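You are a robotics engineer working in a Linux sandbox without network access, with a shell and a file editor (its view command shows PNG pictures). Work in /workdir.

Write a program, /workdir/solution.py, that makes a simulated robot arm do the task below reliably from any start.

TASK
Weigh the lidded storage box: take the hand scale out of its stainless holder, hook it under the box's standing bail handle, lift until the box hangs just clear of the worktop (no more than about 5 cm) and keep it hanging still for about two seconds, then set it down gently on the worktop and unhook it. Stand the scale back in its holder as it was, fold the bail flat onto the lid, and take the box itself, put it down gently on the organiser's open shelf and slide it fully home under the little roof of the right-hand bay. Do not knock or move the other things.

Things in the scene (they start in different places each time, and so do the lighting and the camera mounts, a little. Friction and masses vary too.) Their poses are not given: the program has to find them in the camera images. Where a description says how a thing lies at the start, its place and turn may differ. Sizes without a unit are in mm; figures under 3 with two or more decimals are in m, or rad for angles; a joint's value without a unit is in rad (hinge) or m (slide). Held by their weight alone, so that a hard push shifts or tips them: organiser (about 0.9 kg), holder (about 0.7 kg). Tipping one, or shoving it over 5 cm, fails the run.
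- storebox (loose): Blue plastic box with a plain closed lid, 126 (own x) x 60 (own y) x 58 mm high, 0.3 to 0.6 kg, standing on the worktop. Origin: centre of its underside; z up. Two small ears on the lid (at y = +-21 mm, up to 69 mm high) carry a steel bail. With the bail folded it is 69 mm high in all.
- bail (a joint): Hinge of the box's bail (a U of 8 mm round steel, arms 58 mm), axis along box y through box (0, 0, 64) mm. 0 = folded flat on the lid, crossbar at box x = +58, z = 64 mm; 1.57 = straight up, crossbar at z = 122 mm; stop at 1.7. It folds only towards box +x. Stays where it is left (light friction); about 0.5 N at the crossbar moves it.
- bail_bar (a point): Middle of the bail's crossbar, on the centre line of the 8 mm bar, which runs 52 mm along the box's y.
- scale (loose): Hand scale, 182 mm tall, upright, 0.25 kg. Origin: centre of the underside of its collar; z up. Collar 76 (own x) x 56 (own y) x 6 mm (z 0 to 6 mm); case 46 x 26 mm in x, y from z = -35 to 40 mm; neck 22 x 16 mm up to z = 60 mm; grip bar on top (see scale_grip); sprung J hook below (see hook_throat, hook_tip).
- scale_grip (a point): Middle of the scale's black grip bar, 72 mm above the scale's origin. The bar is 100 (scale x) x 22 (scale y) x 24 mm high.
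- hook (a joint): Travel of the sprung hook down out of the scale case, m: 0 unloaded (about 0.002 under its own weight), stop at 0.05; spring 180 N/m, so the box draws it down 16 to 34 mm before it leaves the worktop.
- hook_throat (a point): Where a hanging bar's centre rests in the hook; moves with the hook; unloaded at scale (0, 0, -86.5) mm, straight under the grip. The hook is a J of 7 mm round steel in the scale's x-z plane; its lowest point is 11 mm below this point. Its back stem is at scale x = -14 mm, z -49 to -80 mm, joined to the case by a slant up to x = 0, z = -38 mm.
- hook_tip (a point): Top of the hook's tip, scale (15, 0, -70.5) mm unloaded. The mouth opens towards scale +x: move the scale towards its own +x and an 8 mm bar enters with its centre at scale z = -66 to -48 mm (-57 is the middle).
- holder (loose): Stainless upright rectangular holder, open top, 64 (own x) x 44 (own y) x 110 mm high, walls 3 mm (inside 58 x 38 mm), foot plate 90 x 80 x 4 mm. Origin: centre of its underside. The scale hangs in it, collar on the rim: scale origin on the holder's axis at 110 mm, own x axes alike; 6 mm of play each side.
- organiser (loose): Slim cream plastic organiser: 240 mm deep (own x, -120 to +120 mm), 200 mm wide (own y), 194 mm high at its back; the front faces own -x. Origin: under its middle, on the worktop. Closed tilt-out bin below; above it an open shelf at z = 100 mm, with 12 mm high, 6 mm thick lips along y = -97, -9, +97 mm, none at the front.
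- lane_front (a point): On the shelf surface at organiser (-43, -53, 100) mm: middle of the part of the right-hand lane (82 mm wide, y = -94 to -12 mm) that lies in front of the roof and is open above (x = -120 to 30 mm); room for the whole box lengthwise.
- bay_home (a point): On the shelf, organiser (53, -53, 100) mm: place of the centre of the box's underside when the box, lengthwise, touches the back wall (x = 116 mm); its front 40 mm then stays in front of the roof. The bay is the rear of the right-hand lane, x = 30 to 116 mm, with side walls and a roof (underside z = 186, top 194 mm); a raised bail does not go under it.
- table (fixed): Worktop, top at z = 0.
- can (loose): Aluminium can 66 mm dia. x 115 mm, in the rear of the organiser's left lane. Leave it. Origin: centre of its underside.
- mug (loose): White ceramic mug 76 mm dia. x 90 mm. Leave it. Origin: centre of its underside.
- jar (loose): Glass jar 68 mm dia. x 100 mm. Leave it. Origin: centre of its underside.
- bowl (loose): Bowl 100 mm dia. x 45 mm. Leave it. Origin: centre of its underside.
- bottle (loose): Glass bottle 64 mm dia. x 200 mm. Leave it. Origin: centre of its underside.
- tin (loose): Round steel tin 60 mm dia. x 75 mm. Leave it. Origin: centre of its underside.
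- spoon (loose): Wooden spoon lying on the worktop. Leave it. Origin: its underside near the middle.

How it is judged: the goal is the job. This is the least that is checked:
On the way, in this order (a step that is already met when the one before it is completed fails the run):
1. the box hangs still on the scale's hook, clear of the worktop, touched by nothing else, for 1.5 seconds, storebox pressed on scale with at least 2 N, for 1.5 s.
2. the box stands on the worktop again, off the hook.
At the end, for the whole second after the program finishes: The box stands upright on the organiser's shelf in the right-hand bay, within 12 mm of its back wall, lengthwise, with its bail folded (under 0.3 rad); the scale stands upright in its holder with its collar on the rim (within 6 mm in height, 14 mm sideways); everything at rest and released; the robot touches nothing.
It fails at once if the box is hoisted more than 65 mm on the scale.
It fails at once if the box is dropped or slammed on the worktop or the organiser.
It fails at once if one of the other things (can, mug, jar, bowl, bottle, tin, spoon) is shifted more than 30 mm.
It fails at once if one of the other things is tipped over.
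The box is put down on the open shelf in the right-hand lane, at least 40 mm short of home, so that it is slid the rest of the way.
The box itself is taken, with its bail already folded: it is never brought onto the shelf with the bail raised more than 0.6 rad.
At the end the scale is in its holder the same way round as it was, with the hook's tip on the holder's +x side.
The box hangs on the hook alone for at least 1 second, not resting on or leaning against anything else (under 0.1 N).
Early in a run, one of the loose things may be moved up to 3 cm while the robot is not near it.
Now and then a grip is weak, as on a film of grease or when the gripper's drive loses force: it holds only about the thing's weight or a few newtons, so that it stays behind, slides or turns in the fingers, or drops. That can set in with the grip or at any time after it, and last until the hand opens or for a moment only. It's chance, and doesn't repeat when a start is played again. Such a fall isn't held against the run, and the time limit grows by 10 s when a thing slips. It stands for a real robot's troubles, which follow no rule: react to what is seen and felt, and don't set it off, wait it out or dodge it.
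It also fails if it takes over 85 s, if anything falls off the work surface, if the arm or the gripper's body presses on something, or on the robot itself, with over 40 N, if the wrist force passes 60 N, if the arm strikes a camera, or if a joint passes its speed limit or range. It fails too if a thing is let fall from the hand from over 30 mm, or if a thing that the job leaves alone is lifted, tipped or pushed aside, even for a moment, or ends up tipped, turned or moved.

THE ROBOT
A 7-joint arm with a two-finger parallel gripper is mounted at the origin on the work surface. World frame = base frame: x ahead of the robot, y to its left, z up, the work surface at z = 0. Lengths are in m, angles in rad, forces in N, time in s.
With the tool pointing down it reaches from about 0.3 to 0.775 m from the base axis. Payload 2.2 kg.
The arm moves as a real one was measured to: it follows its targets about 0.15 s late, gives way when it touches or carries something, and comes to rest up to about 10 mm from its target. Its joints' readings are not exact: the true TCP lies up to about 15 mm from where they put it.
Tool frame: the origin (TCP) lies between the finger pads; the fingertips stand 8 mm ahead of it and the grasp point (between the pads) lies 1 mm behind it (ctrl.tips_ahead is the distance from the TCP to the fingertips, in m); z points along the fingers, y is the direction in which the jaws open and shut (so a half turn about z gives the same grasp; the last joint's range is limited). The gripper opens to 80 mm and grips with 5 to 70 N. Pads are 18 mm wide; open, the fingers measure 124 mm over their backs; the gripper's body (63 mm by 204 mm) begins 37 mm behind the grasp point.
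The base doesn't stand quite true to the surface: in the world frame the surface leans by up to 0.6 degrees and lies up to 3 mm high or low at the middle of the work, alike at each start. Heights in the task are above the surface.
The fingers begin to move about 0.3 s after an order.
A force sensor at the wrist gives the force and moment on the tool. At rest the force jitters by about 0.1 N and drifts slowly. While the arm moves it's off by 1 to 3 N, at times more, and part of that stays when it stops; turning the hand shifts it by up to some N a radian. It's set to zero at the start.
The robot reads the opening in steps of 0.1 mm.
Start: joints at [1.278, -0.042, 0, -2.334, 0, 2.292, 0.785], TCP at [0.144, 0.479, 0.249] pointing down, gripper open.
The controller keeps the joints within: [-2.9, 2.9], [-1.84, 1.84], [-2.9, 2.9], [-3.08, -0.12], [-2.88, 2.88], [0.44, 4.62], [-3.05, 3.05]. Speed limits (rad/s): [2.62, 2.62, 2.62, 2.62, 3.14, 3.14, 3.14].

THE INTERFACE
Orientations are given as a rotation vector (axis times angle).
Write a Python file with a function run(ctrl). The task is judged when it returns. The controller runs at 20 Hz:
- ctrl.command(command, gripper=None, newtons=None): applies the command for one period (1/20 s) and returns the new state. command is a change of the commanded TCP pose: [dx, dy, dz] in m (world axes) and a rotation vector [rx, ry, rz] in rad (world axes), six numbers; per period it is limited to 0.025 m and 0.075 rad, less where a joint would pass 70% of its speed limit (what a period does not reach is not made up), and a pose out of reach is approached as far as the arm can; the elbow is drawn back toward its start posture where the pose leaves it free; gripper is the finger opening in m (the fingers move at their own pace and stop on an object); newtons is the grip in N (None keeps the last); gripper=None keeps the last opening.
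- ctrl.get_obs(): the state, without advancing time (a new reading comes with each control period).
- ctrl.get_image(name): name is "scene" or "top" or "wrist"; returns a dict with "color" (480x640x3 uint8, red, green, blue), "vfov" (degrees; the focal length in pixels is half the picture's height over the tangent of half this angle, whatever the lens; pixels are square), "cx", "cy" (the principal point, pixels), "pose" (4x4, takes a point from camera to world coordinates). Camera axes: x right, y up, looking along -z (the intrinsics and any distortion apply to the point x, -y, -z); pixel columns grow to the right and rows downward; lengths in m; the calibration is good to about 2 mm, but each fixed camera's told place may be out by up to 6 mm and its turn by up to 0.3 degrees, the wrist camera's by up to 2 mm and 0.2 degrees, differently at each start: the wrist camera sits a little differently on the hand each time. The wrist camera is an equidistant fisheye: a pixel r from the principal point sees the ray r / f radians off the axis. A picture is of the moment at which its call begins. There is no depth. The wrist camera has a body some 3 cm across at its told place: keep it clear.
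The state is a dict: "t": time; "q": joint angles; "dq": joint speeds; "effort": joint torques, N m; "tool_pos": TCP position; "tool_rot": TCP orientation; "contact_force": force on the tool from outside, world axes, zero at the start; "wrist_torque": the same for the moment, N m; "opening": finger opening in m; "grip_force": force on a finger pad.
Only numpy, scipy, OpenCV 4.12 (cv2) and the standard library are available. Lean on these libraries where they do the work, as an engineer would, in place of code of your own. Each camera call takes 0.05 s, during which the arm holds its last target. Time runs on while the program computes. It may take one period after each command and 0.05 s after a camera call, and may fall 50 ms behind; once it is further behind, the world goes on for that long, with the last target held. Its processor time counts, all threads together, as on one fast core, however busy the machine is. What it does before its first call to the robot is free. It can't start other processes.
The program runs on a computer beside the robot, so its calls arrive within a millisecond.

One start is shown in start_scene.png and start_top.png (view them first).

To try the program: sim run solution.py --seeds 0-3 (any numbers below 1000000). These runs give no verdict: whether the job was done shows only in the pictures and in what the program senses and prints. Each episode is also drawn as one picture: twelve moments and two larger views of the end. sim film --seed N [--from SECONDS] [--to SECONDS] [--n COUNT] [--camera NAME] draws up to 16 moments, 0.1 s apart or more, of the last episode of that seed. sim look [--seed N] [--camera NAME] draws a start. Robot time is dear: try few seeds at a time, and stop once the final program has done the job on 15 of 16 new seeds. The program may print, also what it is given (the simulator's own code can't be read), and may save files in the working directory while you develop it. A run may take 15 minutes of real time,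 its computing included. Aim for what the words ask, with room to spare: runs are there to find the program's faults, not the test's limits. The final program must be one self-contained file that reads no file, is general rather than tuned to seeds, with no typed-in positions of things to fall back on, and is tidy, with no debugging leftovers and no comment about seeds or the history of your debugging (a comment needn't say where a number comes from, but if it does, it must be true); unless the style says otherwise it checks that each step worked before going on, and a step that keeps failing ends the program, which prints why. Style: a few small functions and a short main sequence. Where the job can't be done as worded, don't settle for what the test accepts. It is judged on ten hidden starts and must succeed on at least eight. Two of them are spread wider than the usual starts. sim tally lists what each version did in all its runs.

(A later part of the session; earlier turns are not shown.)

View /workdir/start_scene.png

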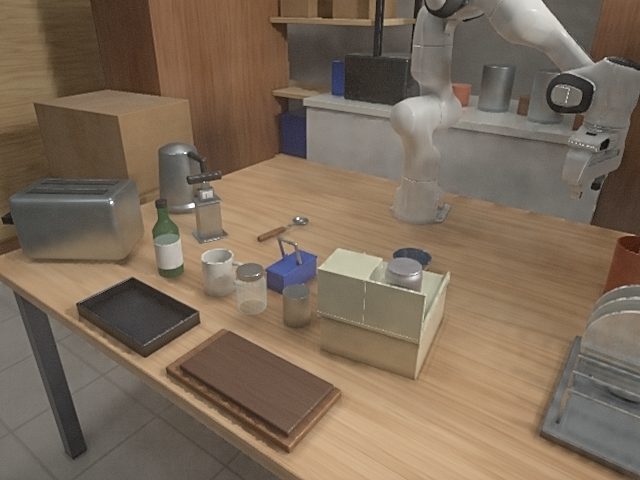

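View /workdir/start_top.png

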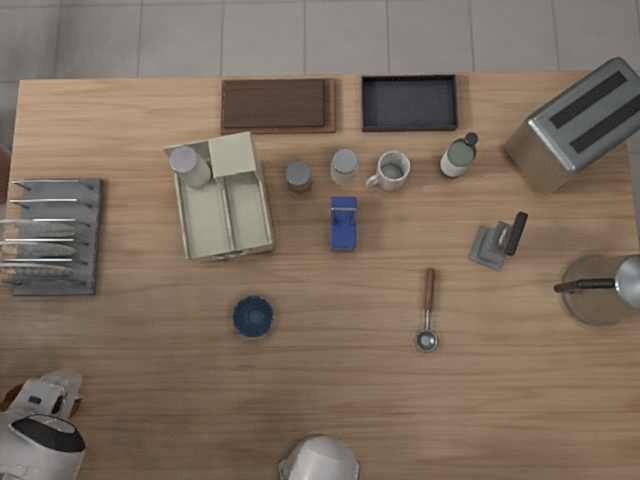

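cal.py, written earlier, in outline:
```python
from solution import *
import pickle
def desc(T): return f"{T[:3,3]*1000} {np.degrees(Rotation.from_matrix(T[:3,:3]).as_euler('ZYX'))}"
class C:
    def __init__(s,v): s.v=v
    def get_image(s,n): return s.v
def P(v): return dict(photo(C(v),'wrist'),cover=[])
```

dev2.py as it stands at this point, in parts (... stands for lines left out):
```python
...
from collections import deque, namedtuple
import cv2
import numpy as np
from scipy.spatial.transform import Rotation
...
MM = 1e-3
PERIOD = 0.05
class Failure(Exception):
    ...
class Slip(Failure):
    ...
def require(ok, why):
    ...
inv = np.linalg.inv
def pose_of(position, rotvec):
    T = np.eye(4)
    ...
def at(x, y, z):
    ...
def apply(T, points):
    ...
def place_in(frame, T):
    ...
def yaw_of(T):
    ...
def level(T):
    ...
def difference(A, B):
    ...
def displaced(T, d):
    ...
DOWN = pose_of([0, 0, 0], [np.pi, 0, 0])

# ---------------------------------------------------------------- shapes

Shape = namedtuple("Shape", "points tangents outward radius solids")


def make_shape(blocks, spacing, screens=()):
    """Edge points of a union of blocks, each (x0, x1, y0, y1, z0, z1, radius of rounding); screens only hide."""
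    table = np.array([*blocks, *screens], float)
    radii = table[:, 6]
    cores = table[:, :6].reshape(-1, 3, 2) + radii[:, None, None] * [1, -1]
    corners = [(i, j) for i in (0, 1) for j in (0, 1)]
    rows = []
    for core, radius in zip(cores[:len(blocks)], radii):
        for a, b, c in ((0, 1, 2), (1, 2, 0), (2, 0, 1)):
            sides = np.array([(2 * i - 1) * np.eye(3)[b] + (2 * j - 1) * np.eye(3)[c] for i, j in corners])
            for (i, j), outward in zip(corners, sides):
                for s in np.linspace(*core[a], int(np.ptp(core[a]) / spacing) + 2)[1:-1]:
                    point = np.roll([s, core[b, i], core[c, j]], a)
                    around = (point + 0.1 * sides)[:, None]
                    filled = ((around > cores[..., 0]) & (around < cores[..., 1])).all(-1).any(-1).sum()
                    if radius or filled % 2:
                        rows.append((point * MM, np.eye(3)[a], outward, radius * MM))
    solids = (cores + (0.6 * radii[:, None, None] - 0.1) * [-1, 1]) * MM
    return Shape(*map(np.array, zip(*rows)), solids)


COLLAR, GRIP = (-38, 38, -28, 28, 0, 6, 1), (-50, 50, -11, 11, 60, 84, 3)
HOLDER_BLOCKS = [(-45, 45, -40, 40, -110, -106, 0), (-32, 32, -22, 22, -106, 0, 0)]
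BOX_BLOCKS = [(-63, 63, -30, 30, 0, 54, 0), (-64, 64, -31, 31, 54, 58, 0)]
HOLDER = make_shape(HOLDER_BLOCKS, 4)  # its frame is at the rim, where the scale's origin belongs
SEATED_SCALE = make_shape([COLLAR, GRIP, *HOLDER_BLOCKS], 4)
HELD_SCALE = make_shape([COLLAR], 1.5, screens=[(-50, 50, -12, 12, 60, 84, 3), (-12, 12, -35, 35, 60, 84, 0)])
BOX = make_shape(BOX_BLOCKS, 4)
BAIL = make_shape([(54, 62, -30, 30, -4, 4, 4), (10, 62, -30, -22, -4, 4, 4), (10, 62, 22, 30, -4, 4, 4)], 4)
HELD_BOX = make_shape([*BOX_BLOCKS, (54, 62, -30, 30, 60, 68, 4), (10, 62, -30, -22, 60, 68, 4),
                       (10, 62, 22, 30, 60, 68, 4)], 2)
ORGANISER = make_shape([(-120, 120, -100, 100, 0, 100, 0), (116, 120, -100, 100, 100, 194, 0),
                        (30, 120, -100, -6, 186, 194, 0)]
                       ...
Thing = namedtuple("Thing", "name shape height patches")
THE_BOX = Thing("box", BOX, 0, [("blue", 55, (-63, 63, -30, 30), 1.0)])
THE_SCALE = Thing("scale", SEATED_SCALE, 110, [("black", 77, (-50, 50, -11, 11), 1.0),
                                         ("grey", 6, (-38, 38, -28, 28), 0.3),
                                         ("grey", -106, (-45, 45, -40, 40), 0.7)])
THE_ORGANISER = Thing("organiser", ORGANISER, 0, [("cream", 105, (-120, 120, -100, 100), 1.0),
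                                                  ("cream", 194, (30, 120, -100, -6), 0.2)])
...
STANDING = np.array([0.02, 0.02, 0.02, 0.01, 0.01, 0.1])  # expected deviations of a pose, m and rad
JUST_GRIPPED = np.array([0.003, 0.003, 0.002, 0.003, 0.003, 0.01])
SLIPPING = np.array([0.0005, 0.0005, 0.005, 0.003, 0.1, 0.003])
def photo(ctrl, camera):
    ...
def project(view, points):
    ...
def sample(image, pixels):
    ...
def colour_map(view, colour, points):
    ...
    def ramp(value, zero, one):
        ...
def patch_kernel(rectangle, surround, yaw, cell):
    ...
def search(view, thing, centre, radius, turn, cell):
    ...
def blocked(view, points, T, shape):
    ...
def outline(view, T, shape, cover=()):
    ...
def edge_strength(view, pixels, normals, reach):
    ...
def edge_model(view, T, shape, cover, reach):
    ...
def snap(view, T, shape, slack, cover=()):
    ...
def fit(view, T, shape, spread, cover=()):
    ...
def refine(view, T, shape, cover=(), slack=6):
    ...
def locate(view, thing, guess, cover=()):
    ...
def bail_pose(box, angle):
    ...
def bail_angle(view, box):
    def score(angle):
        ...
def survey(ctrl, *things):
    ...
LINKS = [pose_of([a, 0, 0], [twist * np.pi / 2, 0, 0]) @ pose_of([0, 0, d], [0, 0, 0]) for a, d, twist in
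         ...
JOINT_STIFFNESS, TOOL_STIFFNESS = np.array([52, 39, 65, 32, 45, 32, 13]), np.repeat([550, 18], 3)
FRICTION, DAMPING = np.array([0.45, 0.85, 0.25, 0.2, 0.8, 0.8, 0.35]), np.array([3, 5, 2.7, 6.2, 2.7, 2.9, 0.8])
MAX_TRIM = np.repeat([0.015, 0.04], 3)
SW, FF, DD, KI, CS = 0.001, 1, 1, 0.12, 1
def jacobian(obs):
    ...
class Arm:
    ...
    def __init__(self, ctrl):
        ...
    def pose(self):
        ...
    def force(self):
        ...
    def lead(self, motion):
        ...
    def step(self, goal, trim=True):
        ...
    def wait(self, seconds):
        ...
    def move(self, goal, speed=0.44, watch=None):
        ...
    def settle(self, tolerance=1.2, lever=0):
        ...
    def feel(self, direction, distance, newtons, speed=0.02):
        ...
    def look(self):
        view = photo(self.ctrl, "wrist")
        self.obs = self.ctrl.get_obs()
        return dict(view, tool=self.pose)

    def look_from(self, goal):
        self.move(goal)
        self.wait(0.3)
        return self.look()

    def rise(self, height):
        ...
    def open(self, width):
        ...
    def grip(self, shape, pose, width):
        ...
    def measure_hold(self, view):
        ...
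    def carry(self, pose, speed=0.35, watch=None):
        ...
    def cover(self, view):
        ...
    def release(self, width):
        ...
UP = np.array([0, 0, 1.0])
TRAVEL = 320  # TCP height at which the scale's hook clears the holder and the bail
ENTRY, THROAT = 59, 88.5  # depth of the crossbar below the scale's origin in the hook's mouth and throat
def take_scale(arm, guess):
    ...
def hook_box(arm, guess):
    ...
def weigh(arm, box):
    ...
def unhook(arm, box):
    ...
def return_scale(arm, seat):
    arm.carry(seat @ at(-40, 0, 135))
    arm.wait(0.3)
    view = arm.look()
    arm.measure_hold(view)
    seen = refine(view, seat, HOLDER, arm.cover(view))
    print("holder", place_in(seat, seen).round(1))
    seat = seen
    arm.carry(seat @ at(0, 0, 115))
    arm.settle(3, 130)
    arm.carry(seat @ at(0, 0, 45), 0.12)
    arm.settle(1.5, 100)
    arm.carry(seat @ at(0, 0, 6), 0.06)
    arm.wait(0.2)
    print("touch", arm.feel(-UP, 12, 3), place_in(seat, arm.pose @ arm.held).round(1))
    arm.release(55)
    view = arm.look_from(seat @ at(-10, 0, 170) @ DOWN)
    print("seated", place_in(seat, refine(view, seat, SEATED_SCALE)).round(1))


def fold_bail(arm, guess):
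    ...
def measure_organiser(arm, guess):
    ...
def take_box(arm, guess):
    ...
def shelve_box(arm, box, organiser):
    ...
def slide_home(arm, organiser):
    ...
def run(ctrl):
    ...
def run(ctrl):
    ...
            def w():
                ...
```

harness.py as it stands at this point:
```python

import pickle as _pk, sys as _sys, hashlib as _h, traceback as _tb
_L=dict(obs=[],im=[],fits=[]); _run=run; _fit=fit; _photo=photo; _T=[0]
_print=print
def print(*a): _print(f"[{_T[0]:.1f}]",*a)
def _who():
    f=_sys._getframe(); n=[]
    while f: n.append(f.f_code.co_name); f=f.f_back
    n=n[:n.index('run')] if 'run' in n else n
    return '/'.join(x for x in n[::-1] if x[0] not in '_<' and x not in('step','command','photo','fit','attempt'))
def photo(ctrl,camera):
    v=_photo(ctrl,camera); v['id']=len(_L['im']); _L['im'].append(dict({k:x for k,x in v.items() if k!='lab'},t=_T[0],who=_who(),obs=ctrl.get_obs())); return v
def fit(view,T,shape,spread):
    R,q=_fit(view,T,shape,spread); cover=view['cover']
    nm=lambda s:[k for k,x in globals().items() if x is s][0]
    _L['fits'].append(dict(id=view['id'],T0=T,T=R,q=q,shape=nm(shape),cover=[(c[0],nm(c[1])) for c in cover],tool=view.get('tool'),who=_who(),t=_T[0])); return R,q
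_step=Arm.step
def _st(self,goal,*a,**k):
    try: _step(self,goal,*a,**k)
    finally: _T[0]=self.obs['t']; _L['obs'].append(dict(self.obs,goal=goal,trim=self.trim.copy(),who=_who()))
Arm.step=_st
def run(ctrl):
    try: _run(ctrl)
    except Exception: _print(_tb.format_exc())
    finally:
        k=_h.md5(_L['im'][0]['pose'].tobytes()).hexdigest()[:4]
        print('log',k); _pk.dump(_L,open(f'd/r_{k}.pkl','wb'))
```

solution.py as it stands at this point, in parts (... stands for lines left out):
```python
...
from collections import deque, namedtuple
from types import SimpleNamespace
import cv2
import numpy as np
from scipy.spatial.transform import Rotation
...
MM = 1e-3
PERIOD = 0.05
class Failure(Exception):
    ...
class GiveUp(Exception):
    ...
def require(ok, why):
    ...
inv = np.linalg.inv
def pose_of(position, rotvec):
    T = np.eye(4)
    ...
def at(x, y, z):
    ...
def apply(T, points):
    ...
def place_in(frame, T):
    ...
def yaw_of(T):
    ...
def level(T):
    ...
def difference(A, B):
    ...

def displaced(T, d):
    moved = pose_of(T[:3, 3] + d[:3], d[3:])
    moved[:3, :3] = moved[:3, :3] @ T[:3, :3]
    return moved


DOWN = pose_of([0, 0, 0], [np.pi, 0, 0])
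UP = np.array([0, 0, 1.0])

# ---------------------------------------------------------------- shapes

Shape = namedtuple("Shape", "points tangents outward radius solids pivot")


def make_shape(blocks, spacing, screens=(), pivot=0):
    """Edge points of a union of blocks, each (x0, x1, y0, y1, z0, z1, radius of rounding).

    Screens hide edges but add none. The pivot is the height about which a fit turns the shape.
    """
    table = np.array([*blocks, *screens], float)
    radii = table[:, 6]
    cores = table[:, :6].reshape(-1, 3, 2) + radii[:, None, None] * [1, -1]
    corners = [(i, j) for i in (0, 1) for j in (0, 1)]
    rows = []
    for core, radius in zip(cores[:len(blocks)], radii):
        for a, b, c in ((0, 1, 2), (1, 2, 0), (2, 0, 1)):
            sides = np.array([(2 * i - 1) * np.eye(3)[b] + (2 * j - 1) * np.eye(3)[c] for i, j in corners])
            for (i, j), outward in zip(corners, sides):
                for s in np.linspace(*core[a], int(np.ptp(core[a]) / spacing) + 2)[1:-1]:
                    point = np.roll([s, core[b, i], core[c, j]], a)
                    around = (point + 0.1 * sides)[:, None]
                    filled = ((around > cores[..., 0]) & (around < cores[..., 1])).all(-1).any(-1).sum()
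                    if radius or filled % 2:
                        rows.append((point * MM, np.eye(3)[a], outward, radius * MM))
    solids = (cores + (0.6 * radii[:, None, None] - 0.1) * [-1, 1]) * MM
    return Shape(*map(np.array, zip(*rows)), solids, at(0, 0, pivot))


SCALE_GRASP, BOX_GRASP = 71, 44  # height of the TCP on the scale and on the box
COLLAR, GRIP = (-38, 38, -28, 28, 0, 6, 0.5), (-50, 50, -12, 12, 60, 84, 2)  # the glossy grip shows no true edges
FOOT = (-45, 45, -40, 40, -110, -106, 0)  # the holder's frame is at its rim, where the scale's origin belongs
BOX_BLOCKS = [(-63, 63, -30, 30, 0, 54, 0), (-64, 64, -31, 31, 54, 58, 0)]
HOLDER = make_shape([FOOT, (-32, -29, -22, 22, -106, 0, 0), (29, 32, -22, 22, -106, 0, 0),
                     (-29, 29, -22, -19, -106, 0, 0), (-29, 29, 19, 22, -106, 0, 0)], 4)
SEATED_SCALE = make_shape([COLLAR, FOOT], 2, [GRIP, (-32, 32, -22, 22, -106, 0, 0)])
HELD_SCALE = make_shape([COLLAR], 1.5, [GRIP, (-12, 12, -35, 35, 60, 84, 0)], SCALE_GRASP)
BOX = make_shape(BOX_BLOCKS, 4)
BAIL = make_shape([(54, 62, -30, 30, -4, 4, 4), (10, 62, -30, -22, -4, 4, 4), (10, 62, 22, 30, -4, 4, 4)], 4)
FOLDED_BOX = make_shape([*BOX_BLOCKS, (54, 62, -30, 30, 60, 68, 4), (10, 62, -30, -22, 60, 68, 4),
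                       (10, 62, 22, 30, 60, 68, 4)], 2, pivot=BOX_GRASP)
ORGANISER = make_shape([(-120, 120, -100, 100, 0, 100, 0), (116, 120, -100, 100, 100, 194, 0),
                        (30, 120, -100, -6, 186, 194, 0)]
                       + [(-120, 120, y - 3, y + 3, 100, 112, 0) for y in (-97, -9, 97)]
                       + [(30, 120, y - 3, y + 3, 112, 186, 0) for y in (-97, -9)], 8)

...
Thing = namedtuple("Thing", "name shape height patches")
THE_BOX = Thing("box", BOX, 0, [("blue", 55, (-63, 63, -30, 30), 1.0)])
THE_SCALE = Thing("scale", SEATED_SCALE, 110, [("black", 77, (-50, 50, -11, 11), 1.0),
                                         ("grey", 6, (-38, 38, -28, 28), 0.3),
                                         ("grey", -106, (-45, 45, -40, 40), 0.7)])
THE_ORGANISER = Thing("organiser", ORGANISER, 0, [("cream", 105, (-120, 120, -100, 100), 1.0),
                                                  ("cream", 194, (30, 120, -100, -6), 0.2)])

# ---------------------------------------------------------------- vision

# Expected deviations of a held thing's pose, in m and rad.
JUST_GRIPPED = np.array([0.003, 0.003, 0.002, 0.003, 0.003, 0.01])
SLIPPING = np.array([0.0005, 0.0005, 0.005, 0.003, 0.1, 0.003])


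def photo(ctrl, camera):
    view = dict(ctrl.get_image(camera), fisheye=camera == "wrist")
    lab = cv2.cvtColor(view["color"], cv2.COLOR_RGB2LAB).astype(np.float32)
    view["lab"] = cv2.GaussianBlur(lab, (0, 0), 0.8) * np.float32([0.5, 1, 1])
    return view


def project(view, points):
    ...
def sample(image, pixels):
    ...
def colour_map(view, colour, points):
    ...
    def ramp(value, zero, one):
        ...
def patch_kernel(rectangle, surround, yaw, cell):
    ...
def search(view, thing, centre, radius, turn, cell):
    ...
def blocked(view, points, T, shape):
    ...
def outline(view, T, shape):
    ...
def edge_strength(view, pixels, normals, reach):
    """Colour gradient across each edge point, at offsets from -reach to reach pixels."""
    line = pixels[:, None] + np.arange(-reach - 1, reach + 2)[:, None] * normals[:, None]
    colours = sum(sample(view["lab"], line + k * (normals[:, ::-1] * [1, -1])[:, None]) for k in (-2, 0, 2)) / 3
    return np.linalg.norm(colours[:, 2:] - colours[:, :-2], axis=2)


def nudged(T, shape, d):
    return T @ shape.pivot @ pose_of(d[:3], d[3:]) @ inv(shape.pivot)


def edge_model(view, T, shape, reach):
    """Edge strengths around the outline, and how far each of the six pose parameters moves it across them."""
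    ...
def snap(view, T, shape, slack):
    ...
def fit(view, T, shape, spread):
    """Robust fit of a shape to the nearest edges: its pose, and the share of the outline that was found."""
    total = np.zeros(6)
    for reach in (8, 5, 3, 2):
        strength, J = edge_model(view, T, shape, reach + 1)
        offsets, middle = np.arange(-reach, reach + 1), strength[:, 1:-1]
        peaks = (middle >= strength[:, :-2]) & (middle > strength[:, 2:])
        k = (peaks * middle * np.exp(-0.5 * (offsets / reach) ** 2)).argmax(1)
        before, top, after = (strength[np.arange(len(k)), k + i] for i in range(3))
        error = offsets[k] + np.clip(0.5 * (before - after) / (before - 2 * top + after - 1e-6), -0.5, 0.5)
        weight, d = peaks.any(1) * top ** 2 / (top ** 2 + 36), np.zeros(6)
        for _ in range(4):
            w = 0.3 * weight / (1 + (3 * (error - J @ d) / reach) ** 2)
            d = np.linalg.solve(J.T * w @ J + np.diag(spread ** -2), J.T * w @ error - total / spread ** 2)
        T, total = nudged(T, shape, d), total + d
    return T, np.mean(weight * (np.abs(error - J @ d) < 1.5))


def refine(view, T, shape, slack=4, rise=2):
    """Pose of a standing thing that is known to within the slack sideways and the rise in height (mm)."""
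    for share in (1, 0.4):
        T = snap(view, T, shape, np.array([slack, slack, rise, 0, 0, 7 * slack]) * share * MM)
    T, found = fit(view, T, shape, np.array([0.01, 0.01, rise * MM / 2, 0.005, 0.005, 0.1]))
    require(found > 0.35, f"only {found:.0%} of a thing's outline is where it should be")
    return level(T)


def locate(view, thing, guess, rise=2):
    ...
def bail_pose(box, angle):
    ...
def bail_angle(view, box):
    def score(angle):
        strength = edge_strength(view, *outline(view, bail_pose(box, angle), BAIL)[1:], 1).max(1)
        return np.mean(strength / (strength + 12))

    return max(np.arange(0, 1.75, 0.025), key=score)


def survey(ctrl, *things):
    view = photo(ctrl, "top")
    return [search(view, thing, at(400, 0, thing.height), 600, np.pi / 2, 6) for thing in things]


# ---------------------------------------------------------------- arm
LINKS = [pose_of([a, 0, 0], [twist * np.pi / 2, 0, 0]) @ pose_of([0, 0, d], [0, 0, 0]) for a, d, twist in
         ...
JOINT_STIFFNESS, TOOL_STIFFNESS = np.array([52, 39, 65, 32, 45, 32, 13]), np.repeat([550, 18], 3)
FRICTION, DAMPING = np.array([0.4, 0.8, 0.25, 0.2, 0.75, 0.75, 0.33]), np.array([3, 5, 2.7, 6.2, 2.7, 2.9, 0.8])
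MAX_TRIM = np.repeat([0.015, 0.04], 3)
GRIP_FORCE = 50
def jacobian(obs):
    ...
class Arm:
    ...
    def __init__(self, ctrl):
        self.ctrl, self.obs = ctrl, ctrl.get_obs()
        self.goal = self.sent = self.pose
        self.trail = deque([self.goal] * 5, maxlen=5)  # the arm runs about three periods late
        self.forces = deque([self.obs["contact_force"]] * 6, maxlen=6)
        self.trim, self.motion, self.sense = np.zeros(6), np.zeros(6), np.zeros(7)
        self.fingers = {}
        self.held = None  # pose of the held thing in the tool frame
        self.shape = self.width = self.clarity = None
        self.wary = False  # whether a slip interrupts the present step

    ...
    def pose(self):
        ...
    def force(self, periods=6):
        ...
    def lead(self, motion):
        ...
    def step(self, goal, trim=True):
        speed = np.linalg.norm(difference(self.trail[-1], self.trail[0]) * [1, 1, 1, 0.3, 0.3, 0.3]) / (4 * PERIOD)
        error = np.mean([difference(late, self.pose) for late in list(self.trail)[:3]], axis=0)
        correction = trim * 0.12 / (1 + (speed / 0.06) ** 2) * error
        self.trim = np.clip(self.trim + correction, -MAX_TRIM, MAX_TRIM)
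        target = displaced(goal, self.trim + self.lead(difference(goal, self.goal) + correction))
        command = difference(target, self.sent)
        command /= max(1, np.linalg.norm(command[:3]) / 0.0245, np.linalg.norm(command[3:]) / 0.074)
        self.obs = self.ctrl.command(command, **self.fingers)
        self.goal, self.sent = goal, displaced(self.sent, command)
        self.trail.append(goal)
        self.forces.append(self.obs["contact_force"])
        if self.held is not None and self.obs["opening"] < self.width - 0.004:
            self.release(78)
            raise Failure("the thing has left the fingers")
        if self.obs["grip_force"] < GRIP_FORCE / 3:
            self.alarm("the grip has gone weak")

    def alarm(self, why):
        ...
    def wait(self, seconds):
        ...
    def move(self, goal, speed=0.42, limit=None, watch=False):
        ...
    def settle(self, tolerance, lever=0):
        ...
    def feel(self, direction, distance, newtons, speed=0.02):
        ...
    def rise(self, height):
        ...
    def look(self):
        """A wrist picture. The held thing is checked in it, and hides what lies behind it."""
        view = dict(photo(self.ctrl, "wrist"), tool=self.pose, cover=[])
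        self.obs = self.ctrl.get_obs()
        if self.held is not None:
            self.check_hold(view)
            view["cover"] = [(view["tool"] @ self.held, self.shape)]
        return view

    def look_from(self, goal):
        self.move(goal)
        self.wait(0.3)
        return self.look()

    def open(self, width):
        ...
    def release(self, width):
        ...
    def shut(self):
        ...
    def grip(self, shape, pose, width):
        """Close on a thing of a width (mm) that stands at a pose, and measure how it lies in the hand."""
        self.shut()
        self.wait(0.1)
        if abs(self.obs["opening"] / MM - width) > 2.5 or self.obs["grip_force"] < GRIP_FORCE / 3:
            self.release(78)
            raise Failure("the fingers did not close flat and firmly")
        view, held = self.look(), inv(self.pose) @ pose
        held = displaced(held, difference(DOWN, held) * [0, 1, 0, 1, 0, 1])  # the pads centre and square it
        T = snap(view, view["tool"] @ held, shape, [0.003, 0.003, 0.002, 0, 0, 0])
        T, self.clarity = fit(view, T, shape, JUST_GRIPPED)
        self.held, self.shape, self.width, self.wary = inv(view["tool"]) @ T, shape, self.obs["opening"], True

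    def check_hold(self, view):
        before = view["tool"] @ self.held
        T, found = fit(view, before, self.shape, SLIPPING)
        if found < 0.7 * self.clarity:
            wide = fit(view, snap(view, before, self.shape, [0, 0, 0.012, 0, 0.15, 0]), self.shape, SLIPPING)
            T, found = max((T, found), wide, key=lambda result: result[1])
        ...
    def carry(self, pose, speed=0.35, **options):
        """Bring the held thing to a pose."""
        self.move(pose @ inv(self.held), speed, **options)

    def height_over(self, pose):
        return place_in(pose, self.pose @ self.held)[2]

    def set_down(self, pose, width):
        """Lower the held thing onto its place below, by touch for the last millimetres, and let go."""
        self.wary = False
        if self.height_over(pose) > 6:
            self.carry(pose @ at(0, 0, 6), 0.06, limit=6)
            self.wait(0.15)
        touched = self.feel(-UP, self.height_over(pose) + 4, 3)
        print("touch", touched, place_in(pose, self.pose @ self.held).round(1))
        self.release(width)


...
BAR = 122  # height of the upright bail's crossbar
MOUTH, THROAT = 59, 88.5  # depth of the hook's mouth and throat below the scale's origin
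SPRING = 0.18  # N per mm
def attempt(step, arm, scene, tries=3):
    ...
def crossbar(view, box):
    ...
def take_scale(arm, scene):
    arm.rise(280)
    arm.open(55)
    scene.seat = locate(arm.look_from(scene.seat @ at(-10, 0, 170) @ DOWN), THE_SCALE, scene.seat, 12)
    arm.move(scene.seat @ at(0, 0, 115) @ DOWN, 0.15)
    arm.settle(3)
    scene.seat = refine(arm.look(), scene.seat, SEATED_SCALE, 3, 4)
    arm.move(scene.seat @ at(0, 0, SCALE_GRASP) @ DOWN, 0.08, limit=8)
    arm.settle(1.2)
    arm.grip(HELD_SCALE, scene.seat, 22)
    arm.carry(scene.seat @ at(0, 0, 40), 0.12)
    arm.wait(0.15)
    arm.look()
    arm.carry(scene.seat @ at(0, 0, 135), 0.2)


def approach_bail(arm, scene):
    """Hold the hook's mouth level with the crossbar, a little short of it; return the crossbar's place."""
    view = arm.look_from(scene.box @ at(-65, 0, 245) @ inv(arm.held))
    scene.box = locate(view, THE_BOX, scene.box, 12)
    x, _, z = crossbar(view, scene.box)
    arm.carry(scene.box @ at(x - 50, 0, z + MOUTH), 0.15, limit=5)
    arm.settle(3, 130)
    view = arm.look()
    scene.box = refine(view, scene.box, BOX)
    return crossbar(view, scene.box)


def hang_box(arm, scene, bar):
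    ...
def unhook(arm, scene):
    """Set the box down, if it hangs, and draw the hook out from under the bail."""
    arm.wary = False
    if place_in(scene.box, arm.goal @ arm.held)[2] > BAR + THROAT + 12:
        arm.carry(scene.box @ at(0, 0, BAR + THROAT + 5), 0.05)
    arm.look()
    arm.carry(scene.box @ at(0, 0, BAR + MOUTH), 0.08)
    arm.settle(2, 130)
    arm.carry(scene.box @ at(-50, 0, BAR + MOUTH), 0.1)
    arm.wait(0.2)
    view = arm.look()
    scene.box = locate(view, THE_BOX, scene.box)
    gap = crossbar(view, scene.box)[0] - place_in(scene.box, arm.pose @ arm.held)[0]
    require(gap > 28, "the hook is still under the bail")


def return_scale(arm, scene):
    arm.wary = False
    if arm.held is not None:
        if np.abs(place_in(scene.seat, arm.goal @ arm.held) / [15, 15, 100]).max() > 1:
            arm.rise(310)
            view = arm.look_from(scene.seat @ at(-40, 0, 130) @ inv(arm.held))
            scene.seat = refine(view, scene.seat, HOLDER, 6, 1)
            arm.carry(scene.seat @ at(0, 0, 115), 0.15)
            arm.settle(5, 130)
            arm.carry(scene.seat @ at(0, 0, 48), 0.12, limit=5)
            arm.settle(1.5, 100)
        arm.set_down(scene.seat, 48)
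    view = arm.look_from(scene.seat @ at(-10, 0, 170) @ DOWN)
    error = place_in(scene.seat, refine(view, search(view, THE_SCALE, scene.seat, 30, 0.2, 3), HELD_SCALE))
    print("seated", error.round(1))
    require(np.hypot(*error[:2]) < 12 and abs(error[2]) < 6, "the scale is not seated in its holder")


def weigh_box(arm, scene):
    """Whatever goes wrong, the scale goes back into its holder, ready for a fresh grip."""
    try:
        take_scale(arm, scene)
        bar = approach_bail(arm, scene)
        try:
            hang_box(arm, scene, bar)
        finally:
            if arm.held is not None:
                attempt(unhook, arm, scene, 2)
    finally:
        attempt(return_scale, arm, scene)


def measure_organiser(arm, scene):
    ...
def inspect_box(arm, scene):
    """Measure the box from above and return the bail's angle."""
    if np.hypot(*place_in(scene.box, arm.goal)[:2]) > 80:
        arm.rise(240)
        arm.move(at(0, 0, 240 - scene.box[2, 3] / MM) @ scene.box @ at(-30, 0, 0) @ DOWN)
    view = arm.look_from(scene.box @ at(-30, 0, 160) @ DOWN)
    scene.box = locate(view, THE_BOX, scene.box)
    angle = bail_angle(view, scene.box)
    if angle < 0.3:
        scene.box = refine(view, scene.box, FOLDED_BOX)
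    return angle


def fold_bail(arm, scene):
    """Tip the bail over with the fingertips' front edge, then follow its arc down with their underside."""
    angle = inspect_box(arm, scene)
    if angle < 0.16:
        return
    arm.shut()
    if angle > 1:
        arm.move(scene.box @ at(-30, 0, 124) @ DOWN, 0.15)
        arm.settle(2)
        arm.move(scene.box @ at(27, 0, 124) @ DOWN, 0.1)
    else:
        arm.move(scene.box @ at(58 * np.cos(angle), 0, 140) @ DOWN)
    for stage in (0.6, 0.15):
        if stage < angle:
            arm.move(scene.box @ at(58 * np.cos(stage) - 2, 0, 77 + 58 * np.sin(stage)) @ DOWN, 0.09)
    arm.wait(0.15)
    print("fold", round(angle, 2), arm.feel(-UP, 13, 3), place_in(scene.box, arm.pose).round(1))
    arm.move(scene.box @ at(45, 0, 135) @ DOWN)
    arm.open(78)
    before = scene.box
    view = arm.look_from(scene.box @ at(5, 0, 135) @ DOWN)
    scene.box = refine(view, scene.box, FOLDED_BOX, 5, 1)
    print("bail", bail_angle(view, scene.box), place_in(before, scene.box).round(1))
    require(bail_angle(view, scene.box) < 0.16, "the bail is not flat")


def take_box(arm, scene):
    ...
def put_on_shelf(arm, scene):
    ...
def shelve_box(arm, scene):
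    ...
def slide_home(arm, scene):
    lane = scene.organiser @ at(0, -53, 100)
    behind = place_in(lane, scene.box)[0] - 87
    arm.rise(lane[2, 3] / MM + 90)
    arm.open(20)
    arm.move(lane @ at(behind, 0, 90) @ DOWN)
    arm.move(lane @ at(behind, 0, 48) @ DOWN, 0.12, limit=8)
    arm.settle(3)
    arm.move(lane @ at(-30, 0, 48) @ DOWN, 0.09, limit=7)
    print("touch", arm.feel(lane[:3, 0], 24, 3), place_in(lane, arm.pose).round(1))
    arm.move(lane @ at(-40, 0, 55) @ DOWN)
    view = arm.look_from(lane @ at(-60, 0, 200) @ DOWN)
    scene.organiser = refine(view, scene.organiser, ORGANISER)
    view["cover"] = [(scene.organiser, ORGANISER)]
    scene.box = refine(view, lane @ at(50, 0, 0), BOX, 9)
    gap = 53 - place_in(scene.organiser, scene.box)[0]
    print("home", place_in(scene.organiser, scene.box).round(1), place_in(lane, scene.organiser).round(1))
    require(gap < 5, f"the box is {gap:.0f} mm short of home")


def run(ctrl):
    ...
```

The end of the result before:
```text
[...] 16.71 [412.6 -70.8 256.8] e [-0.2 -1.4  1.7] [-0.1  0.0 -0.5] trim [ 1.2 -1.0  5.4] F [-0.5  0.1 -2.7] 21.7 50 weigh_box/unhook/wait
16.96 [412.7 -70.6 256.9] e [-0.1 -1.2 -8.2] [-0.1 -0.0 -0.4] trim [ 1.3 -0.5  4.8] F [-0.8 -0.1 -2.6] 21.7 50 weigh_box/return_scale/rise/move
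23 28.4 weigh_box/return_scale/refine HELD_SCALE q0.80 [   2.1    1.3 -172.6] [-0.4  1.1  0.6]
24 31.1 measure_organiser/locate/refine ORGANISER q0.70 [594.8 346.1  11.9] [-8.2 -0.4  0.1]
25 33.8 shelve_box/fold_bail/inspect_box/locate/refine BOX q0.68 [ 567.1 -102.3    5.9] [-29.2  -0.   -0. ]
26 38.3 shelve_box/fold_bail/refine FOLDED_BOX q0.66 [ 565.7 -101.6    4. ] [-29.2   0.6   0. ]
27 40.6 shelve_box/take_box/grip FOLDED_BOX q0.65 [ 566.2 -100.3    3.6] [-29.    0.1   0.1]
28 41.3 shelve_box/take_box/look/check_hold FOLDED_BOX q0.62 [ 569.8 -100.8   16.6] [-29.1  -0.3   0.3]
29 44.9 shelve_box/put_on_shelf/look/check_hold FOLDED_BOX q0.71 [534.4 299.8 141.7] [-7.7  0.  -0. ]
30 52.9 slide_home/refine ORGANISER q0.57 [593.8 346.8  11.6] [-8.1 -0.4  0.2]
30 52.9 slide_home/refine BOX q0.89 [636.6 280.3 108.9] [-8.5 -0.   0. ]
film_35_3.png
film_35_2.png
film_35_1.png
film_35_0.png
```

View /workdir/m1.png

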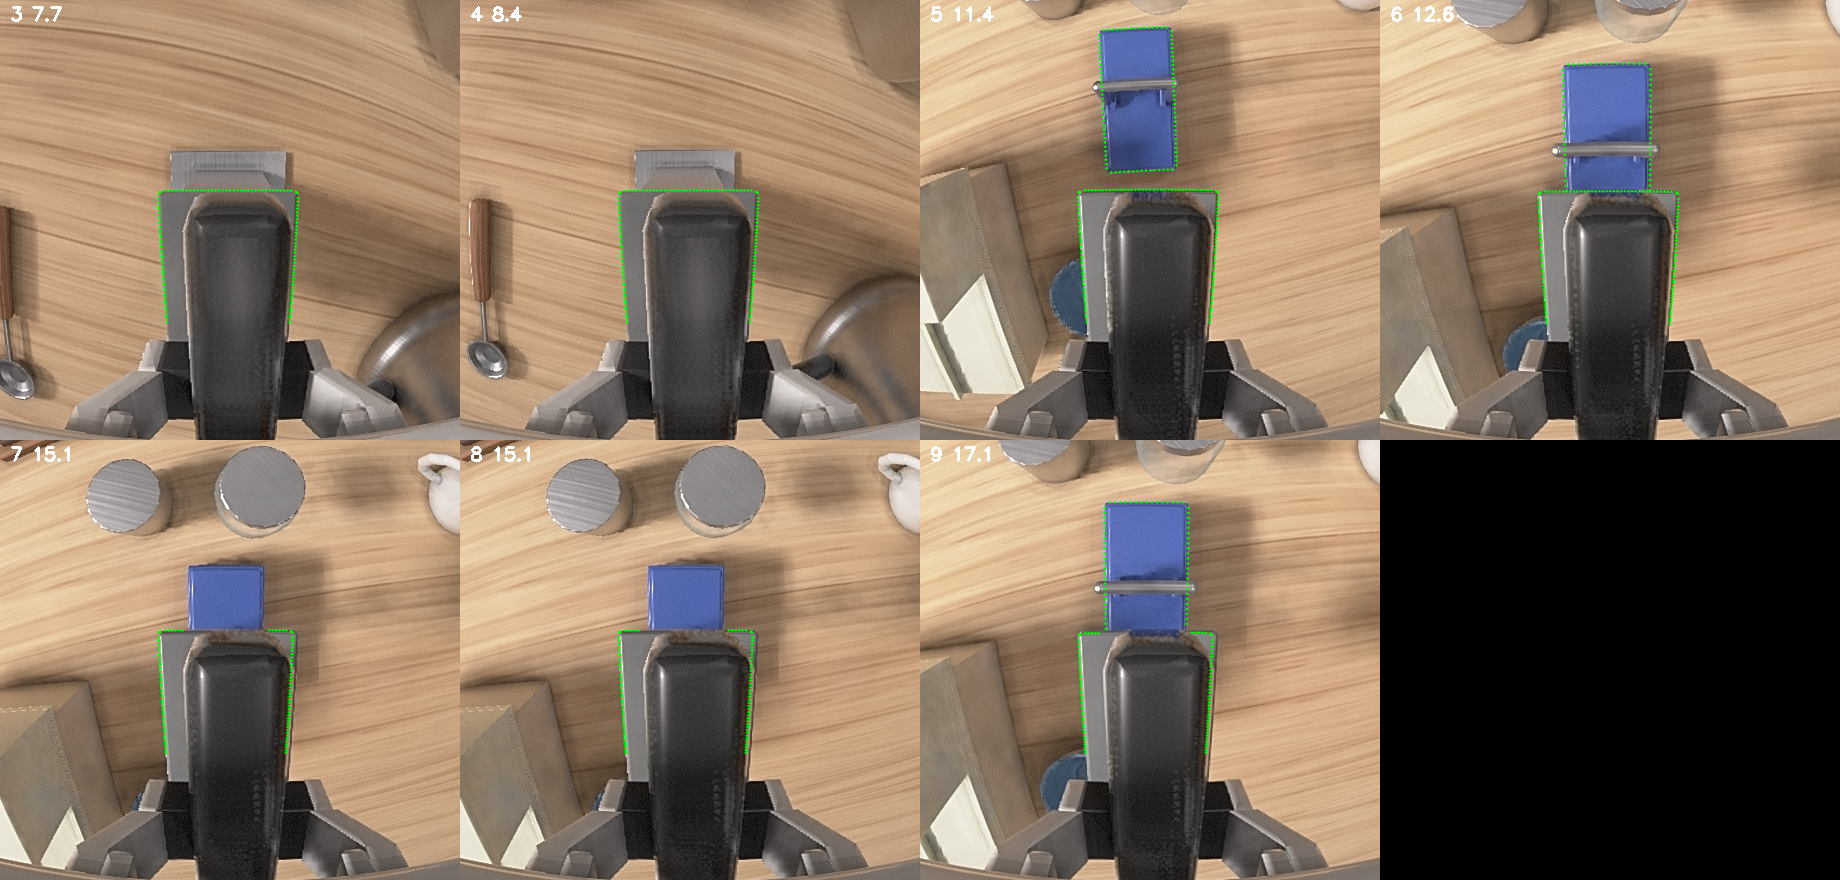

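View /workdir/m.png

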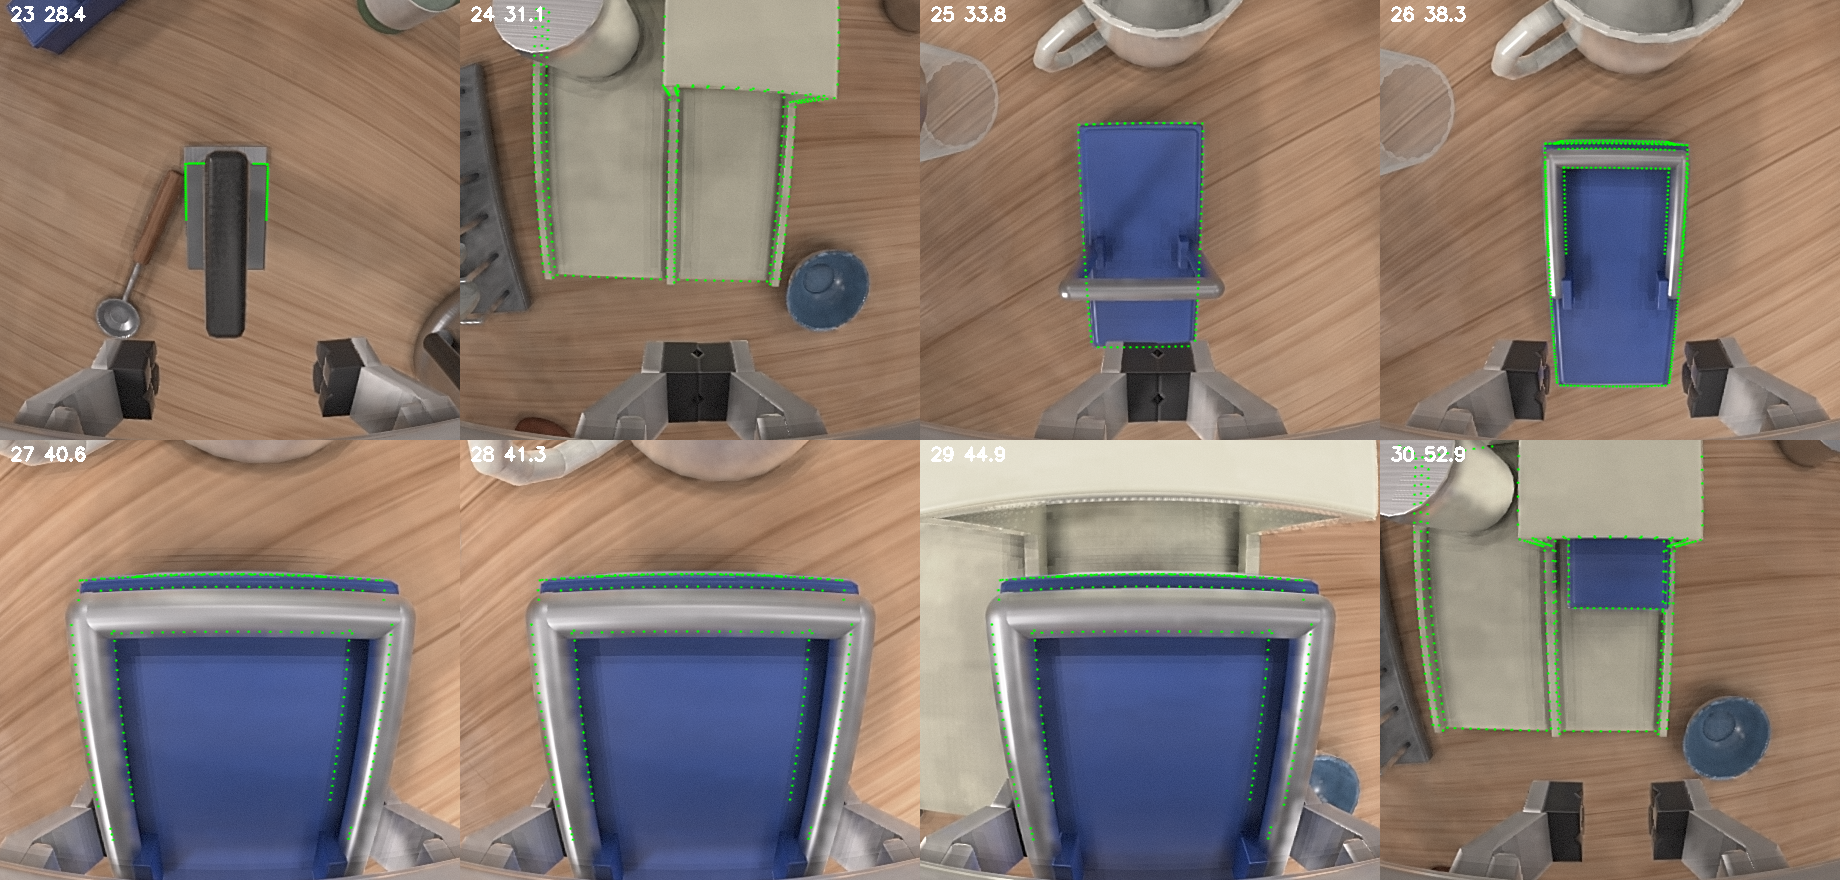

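```bash
cd /workdir; python3 - <<'E'
s=open('solution.py').read()
def rep(a,b,n=1):
    global s
    assert s.count(a)>=1,a
    s=s.replace(a,b)
rep("BOX_BLOCKS = [(-63, 63, -30, 30, 0, 54, 0), (-64, 64, -31, 31, 54, 58, 0)]","BOX_BLOCKS = [(-63, 63, -30, 30, 0, 52, 0), (-64, 64, -31, 31, 52, 55.5, 0)]  # body, and the lid's rim")
a=s.index("HELD_SCALE = "); b=s.index("BOX = make_shape(BOX_BLOCKS")
s=s[:a]+"SCALE = make_shape([COLLAR, GRIP], 2, [(-12, 12, -35, 35, 60, 70, 0)])  # the screen stands for the fingers\n"+s[b:]
rep("HELD_SCALE","SCALE")
rep("], 2, pivot=BOX_GRASP)","], 3)")
rep('''def make_shape(blocks, spacing, screens=(), pivot=0):
    """Edge points of a union of blocks, each (x0, x1, y0, y1, z0, z1, radius of rounding).

    Screens hide edges but add none. The pivot is the height about which a fit turns the shape.
    """''','''def make_shape(blocks, spacing, screens=()):
    """Edge points of a union of blocks, each (x0, x1, y0, y1, z0, z1, radius of rounding); screens only hide."""''')
rep(" solids pivot"," solids"); rep("solids, at(0, 0, pivot))","solids)")
a=s.index("# Expected deviations of a held"); b=s.index("def photo")
s=s[:a]+"\n"+s[b:]
a=s.index("def nudged"); b=s.index("def fit(")
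s=s[:a]+'''def edge_model(view, T, shape):
    """The outline's pixels and normals, and how far each of the six pose parameters moves it along them."""
    points, pixels, normals = outline(view, T, shape)
    moved = [project(view, apply(nudged(T, d), points)) - pixels for d in np.eye(6) * 1e-4]
    return pixels, normals, (np.array(moved) * normals).sum(2).T / 1e-4


def overlay_scores(profiles, J, nudges):
    """Mean of the points' score profiles at the offsets that each nudge of the pose gives them."""
    reach = profiles.shape[1] // 2
    return profiles[np.arange(len(J)), np.clip(np.rint(nudges @ J.T).astype(int), -reach, reach) + reach].mean(1)


def snap(view, T, shape, slack):
    """Grid search, within the slack in each pose parameter, for the best overlay on the picture's edges."""
    pixels, normals, J = edge_model(view, T, shape)
    strength = edge_strength(view, pixels, normals, 50) ** 2
    profiles = cv2.blur(cv2.dilate(strength / (strength + 64), np.ones((1, 3))), (3, 1))
    nudges = np.stack(np.meshgrid(*[np.linspace(-s, s, 7 if s else 1) for s in slack]), -1).reshape(-1, 6)
    return nudged(T, nudges[overlay_scores(profiles, J, nudges).argmax()])


'''+s[b:]
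rep('''        strength, J = edge_model(view, T, shape, reach + 1)
''','''        pixels, normals, J = edge_model(view, T, shape)
        strength = edge_strength(view, pixels, normals, reach + 1)
''')
rep("nudged(T, shape, d), total","nudged(T, d), total")
rep("DOWN = pose_of",'''def nudged(T, d):
    """T shifted and turned in its own axes."""
    return T @ pose_of(d[:3], d[3:])


DOWN = pose_of''')
rep("found > 0.35","found > 0.25")
rep("def survey(",'''class Hold:
    """A thing in the hand: its pose there, and how its edges looked in the wrist camera when it was gripped."""

    def __init__(self, view, pose, shape, width):
        self.pose, self.shape, self.width, self.slip = pose, shape, width, 0
        self.pixels, self.normals, self.J = edge_model(view, view["tool"] @ pose, shape)
        self.pattern = self.profiles(view, 0)[:, 0]
        slips = [(0, 0)] + [(slide, turn) for slide in range(-8, 20) for turn in np.arange(-0.2, 0.2, 0.01)]
        self.poses = [pose_of([0, 0, slide * MM], [0, turn, 0]) @ pose for slide, turn in slips]
        slide, turn = np.array(slips).T
        self.nudges = np.c_[turn * pose[2, 3], 0 * turn, -slide * MM, 0 * turn, -turn, 0 * turn]

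    def profiles(self, view, reach):
        strength = np.sqrt(edge_strength(view, self.pixels, self.normals, reach + 8))
        windows = np.lib.stride_tricks.sliding_window_view(strength, 17, axis=1)
        windows = windows - windows.mean(2, keepdims=True)
        return windows / (np.linalg.norm(windows, axis=2, keepdims=True) + 1)

    def slipped(self, view):
        """Has it slid or turned in the fingers since the last picture? If so, follow it."""
        scores = overlay_scores(np.einsum("nsk,nk->ns", self.profiles(view, 50), self.pattern), self.J, self.nudges)
        best = scores.argmax()
        change = difference(self.poses[best], self.pose)
        self.dbg = scores[self.slip], scores[best], self.nudges[best, 2] * 1e3, self.nudges[best, 4]
        if scores[best] < scores[self.slip] + 0.1 or np.linalg.norm(change[:3]) < 2.5 * MM:
            return False
        self.slip, self.pose = best, self.poses[best]
        return True


def survey(''')
rep('''        self.held = None  # pose of the held thing in the tool frame
        self.shape = self.width = self.clarity = None
''','''        self.hand_eye = inv(ctrl.get_image("wrist")["pose"]) @ self.pose
        self.held = None
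''')
rep('if self.held is not None and self.obs["opening"] < self.width - 0.004','if self.held and self.obs["opening"] < self.held.width - 0.004')
a=s.index('        view = dict(photo(self.ctrl'); b=s.index('    def look_from')
s=s[:a]+'''        view = photo(self.ctrl, "wrist")
        view["tool"], self.obs = view["pose"] @ self.hand_eye, self.ctrl.get_obs()
        if self.held:
            if self.held.slipped(view):
                self.alarm("the thing has moved in the fingers")
            view["cover"] = [(view["tool"] @ self.held.pose, self.held.shape)]
        return view

'''+s[b:]
rep('fisheye=camera == "wrist")','fisheye=camera == "wrist", cover=[])')
a=s.index('        view, held = self.look()'); b=s.index('    def carry')
s=s[:a]+'''        held = inv(self.pose) @ pose
        held = displaced(held, difference(DOWN, held) * [0, 1, 0, 1, 0, 1])  # the pads centre and square it
        self.held, self.wary = Hold(self.look(), held, shape, self.obs["opening"]), True

'''+s[b:]
rep(", and measure how it lies in the hand","")
rep("inv(self.held)","inv(self.held.pose)"); rep("@ self.held)","@ self.held.pose)"); rep("inv(arm.held)","inv(arm.held.pose)"); rep("@ arm.held)","@ arm.held.pose)"); rep("arm.held is not None","arm.held")
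rep("at(-30, 0, 0) @ DOWN","at(-45, 0, 0) @ DOWN"); rep("at(-30, 0, 160)","at(-45, 0, 160)")
rep("77 + 58","75 + 58"); rep("FOLDED_BOX, 5, 1)","FOLDED_BOX, 5, 0.3)"); rep("refine(view, scene.box, FOLDED_BOX)","refine(view, scene.box, FOLDED_BOX, 4, 0.3)")
rep("arm.feel(-UP, 13, 3)","arm.feel(-UP, 12, 3)"); rep("self.height_over(pose) + 4","self.height_over(pose) + 5")
rep("lane @ at(-30, 0, 48)","lane @ at(-33, 0, 48)"); rep("lane[:3, 0], 24, 3","lane[:3, 0], 16, 3")
rep("0.2, 3), SCALE))","0.2, 3), SCALE, 4, 4))")
open('solution.py','w').write(s)
s=open('harness.py').read()
s+='''
_sl=Hold.slipped
def _slp(self,view):
    r=_sl(self,view); _L.setdefault('hold',[]).append((view['id'],_T[0],r,self.dbg)); return r
Hold.slipped=_slp
'''
open('harness.py','w').write(s)
E
cat > th.py <<'E'
from cal import *
import sys
for k in sys.argv[1:]:
    L=pickle.load(open(f'd/r_{k}.pkl','rb')); H=None; print(k)
    for i,v in enumerate(L['im']):
        f=[f for f in L['fits'] if f['id']==i and ('grip' in f['who'] or 'check_hold' in f['who'])]
        if not f: continue
        f=f[0]; w=dict(P(v),tool=f['tool']); t=__import__('time').process_time()
        if 'grip' in f['who']: H=Hold(w,inv(f['tool'])@f['T'],SCALE if 'SCALE' in f['shape'] else FOLDED_BOX,0); print('\n grip',len(H.J),round(__import__('time').process_time()-t,3),end=' ')
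        else: r=H.slipped(w); print('SLIP'*r+'%.2f/%.2f(%.0f,%.2f)'%H.dbg,end=' ')
    print(round(__import__('time').process_time()-t,3))
E
OPENBLAS_NUM_THREADS=1 python3 th.py 6024 4c7f 6745 37b7
```

```text
6024

 grip 145 0.025 0.54/0.54(-0,-0.00) 0.48/0.48(-0,-0.00) 0.47/0.47(-0,-0.00) 0.47/0.47(-0,-0.00) 0.48/0.48(-0,-0.00) 0.47/0.47(-0,-0.00) 0.47/0.47(-0,-0.00) 0.47/0.47(-0,-0.00) 0.46/0.46(-0,-0.00) 0.47/0.47(-0,-0.00) 0.47/0.47(-0,-0.00) 0.47/0.47(-0,-0.00) 0.47/0.47(-0,-0.00) 0.47/0.47(-0,-0.00) 0.47/0.47(-0,-0.00) 0.47/0.47(-0,-0.00) 0.47/0.47(-0,-0.00) 0.47/0.47(-0,-0.00) 0.51/0.51(-0,-0.01) 
 grip 164 0.029 0.62/0.62(-0,-0.00) 0.57/0.57(-0,-0.00) 0.008
4c7f

 grip 165 0.028 0.45/0.45(-0,0.01) 0.39/0.39(-0,-0.00) 0.39/0.39(-0,-0.00) 0.38/0.38(-1,-0.04) 0.37/0.39(-0,-0.01) 0.36/0.39(-1,-0.01) 0.35/0.38(-1,-0.01) 0.39/0.41(-2,-0.05) 
 grip 163 0.024 0.54/0.54(-0,-0.00) 0.47/0.48(-0,-0.01) 0.52/0.52(-0,-0.00) 0.51/0.51(-0,-0.00) 0.51/0.51(-0,-0.00) 0.51/0.51(-0,-0.00) 0.51/0.51(-0,-0.00) 0.50/0.50(-0,-0.00) 0.49/0.49(-0,-0.00) 0.49/0.49(-0,-0.00) 0.49/0.49(-0,-0.00) 0.49/0.49(-0,-0.00) 0.49/0.49(-0,-0.00) 0.49/0.49(-0,-0.00) 0.49/0.49(-0,-0.00) 0.49/0.49(-0,-0.00) 0.50/0.50(-0,-0.00) 0.52/0.52(-0,-0.00) 0.51/0.51(-0,-0.00) 0.51/0.51(-0,-0.00) 
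 grip 160 0.026 0.61/0.61(-0,-0.00) 0.48/0.48(-0,-0.00) 0.008
6745

 grip 165 0.027 0.55/0.55(-0,-0.00) 0.48/0.49(-0,-0.01) 0.47/0.47(-0,-0.00) 0.47/0.47(-0,-0.01) 0.47/0.47(-0,-0.01) 0.46/0.46(-0,-0.00) 0.53/0.53(-0,-0.00) 
 grip 146 0.028 
 grip 146 0.03 0.57/0.57(-0,-0.00) 0.48/0.48(-0,-0.00) 0.48/0.48(-0,0.01) 0.46/0.46(-0,-0.00) 0.46/0.46(-0,-0.01) 0.46/0.46(-0,-0.00) 0.46/0.46(-0,-0.01) 0.47/0.47(-0,-0.00) 0.47/0.47(-0,-0.00) 0.47/0.47(-0,-0.00) 0.48/0.48(-0,-0.00) 0.48/0.48(-0,-0.00) 0.47/0.47(-0,-0.00) 0.48/0.48(-0,-0.00) 0.47/0.47(-0,-0.00) 0.48/0.48(-0,-0.00) 0.47/0.47(-0,-0.00) 0.47/0.47(-0,0.01) 0.54/0.54(-0,-0.00) 
 grip 168 0.023 0.61/0.61(-0,-0.00) 0.54/0.54(-0,-0.00) 0.008
37b7

 grip 163 0.022 0.54/0.54(-0,-0.00) 0.42/0.42(-0,-0.00) 0.45/0.45(-0,-0.00) 0.42/0.42(-0,-0.01) 0.42/0.43(-0,-0.01) 0.42/0.42(-0,-0.01) 0.41/0.41(-0,-0.01) 0.40/0.40(-0,-0.00) 0.40/0.40(-0,-0.00) 0.42/0.42(-0,-0.01) 0.41/0.41(-0,-0.00) 0.41/0.41(-0,-0.00) 0.41/0.41(-0,-0.00) 0.41/0.41(-0,-0.00) 0.41/0.41(-0,-0.00) 0.41/0.41(-0,-0.00) 0.43/0.43(-0,-0.01) 0.44/0.44(-0,-0.00) 0.49/0.49(-0,-0.01) 
 grip 158 0.02 0.59/0.59(-0,-0.00) 0.53/0.53(-0,-0.00) 0.007
```

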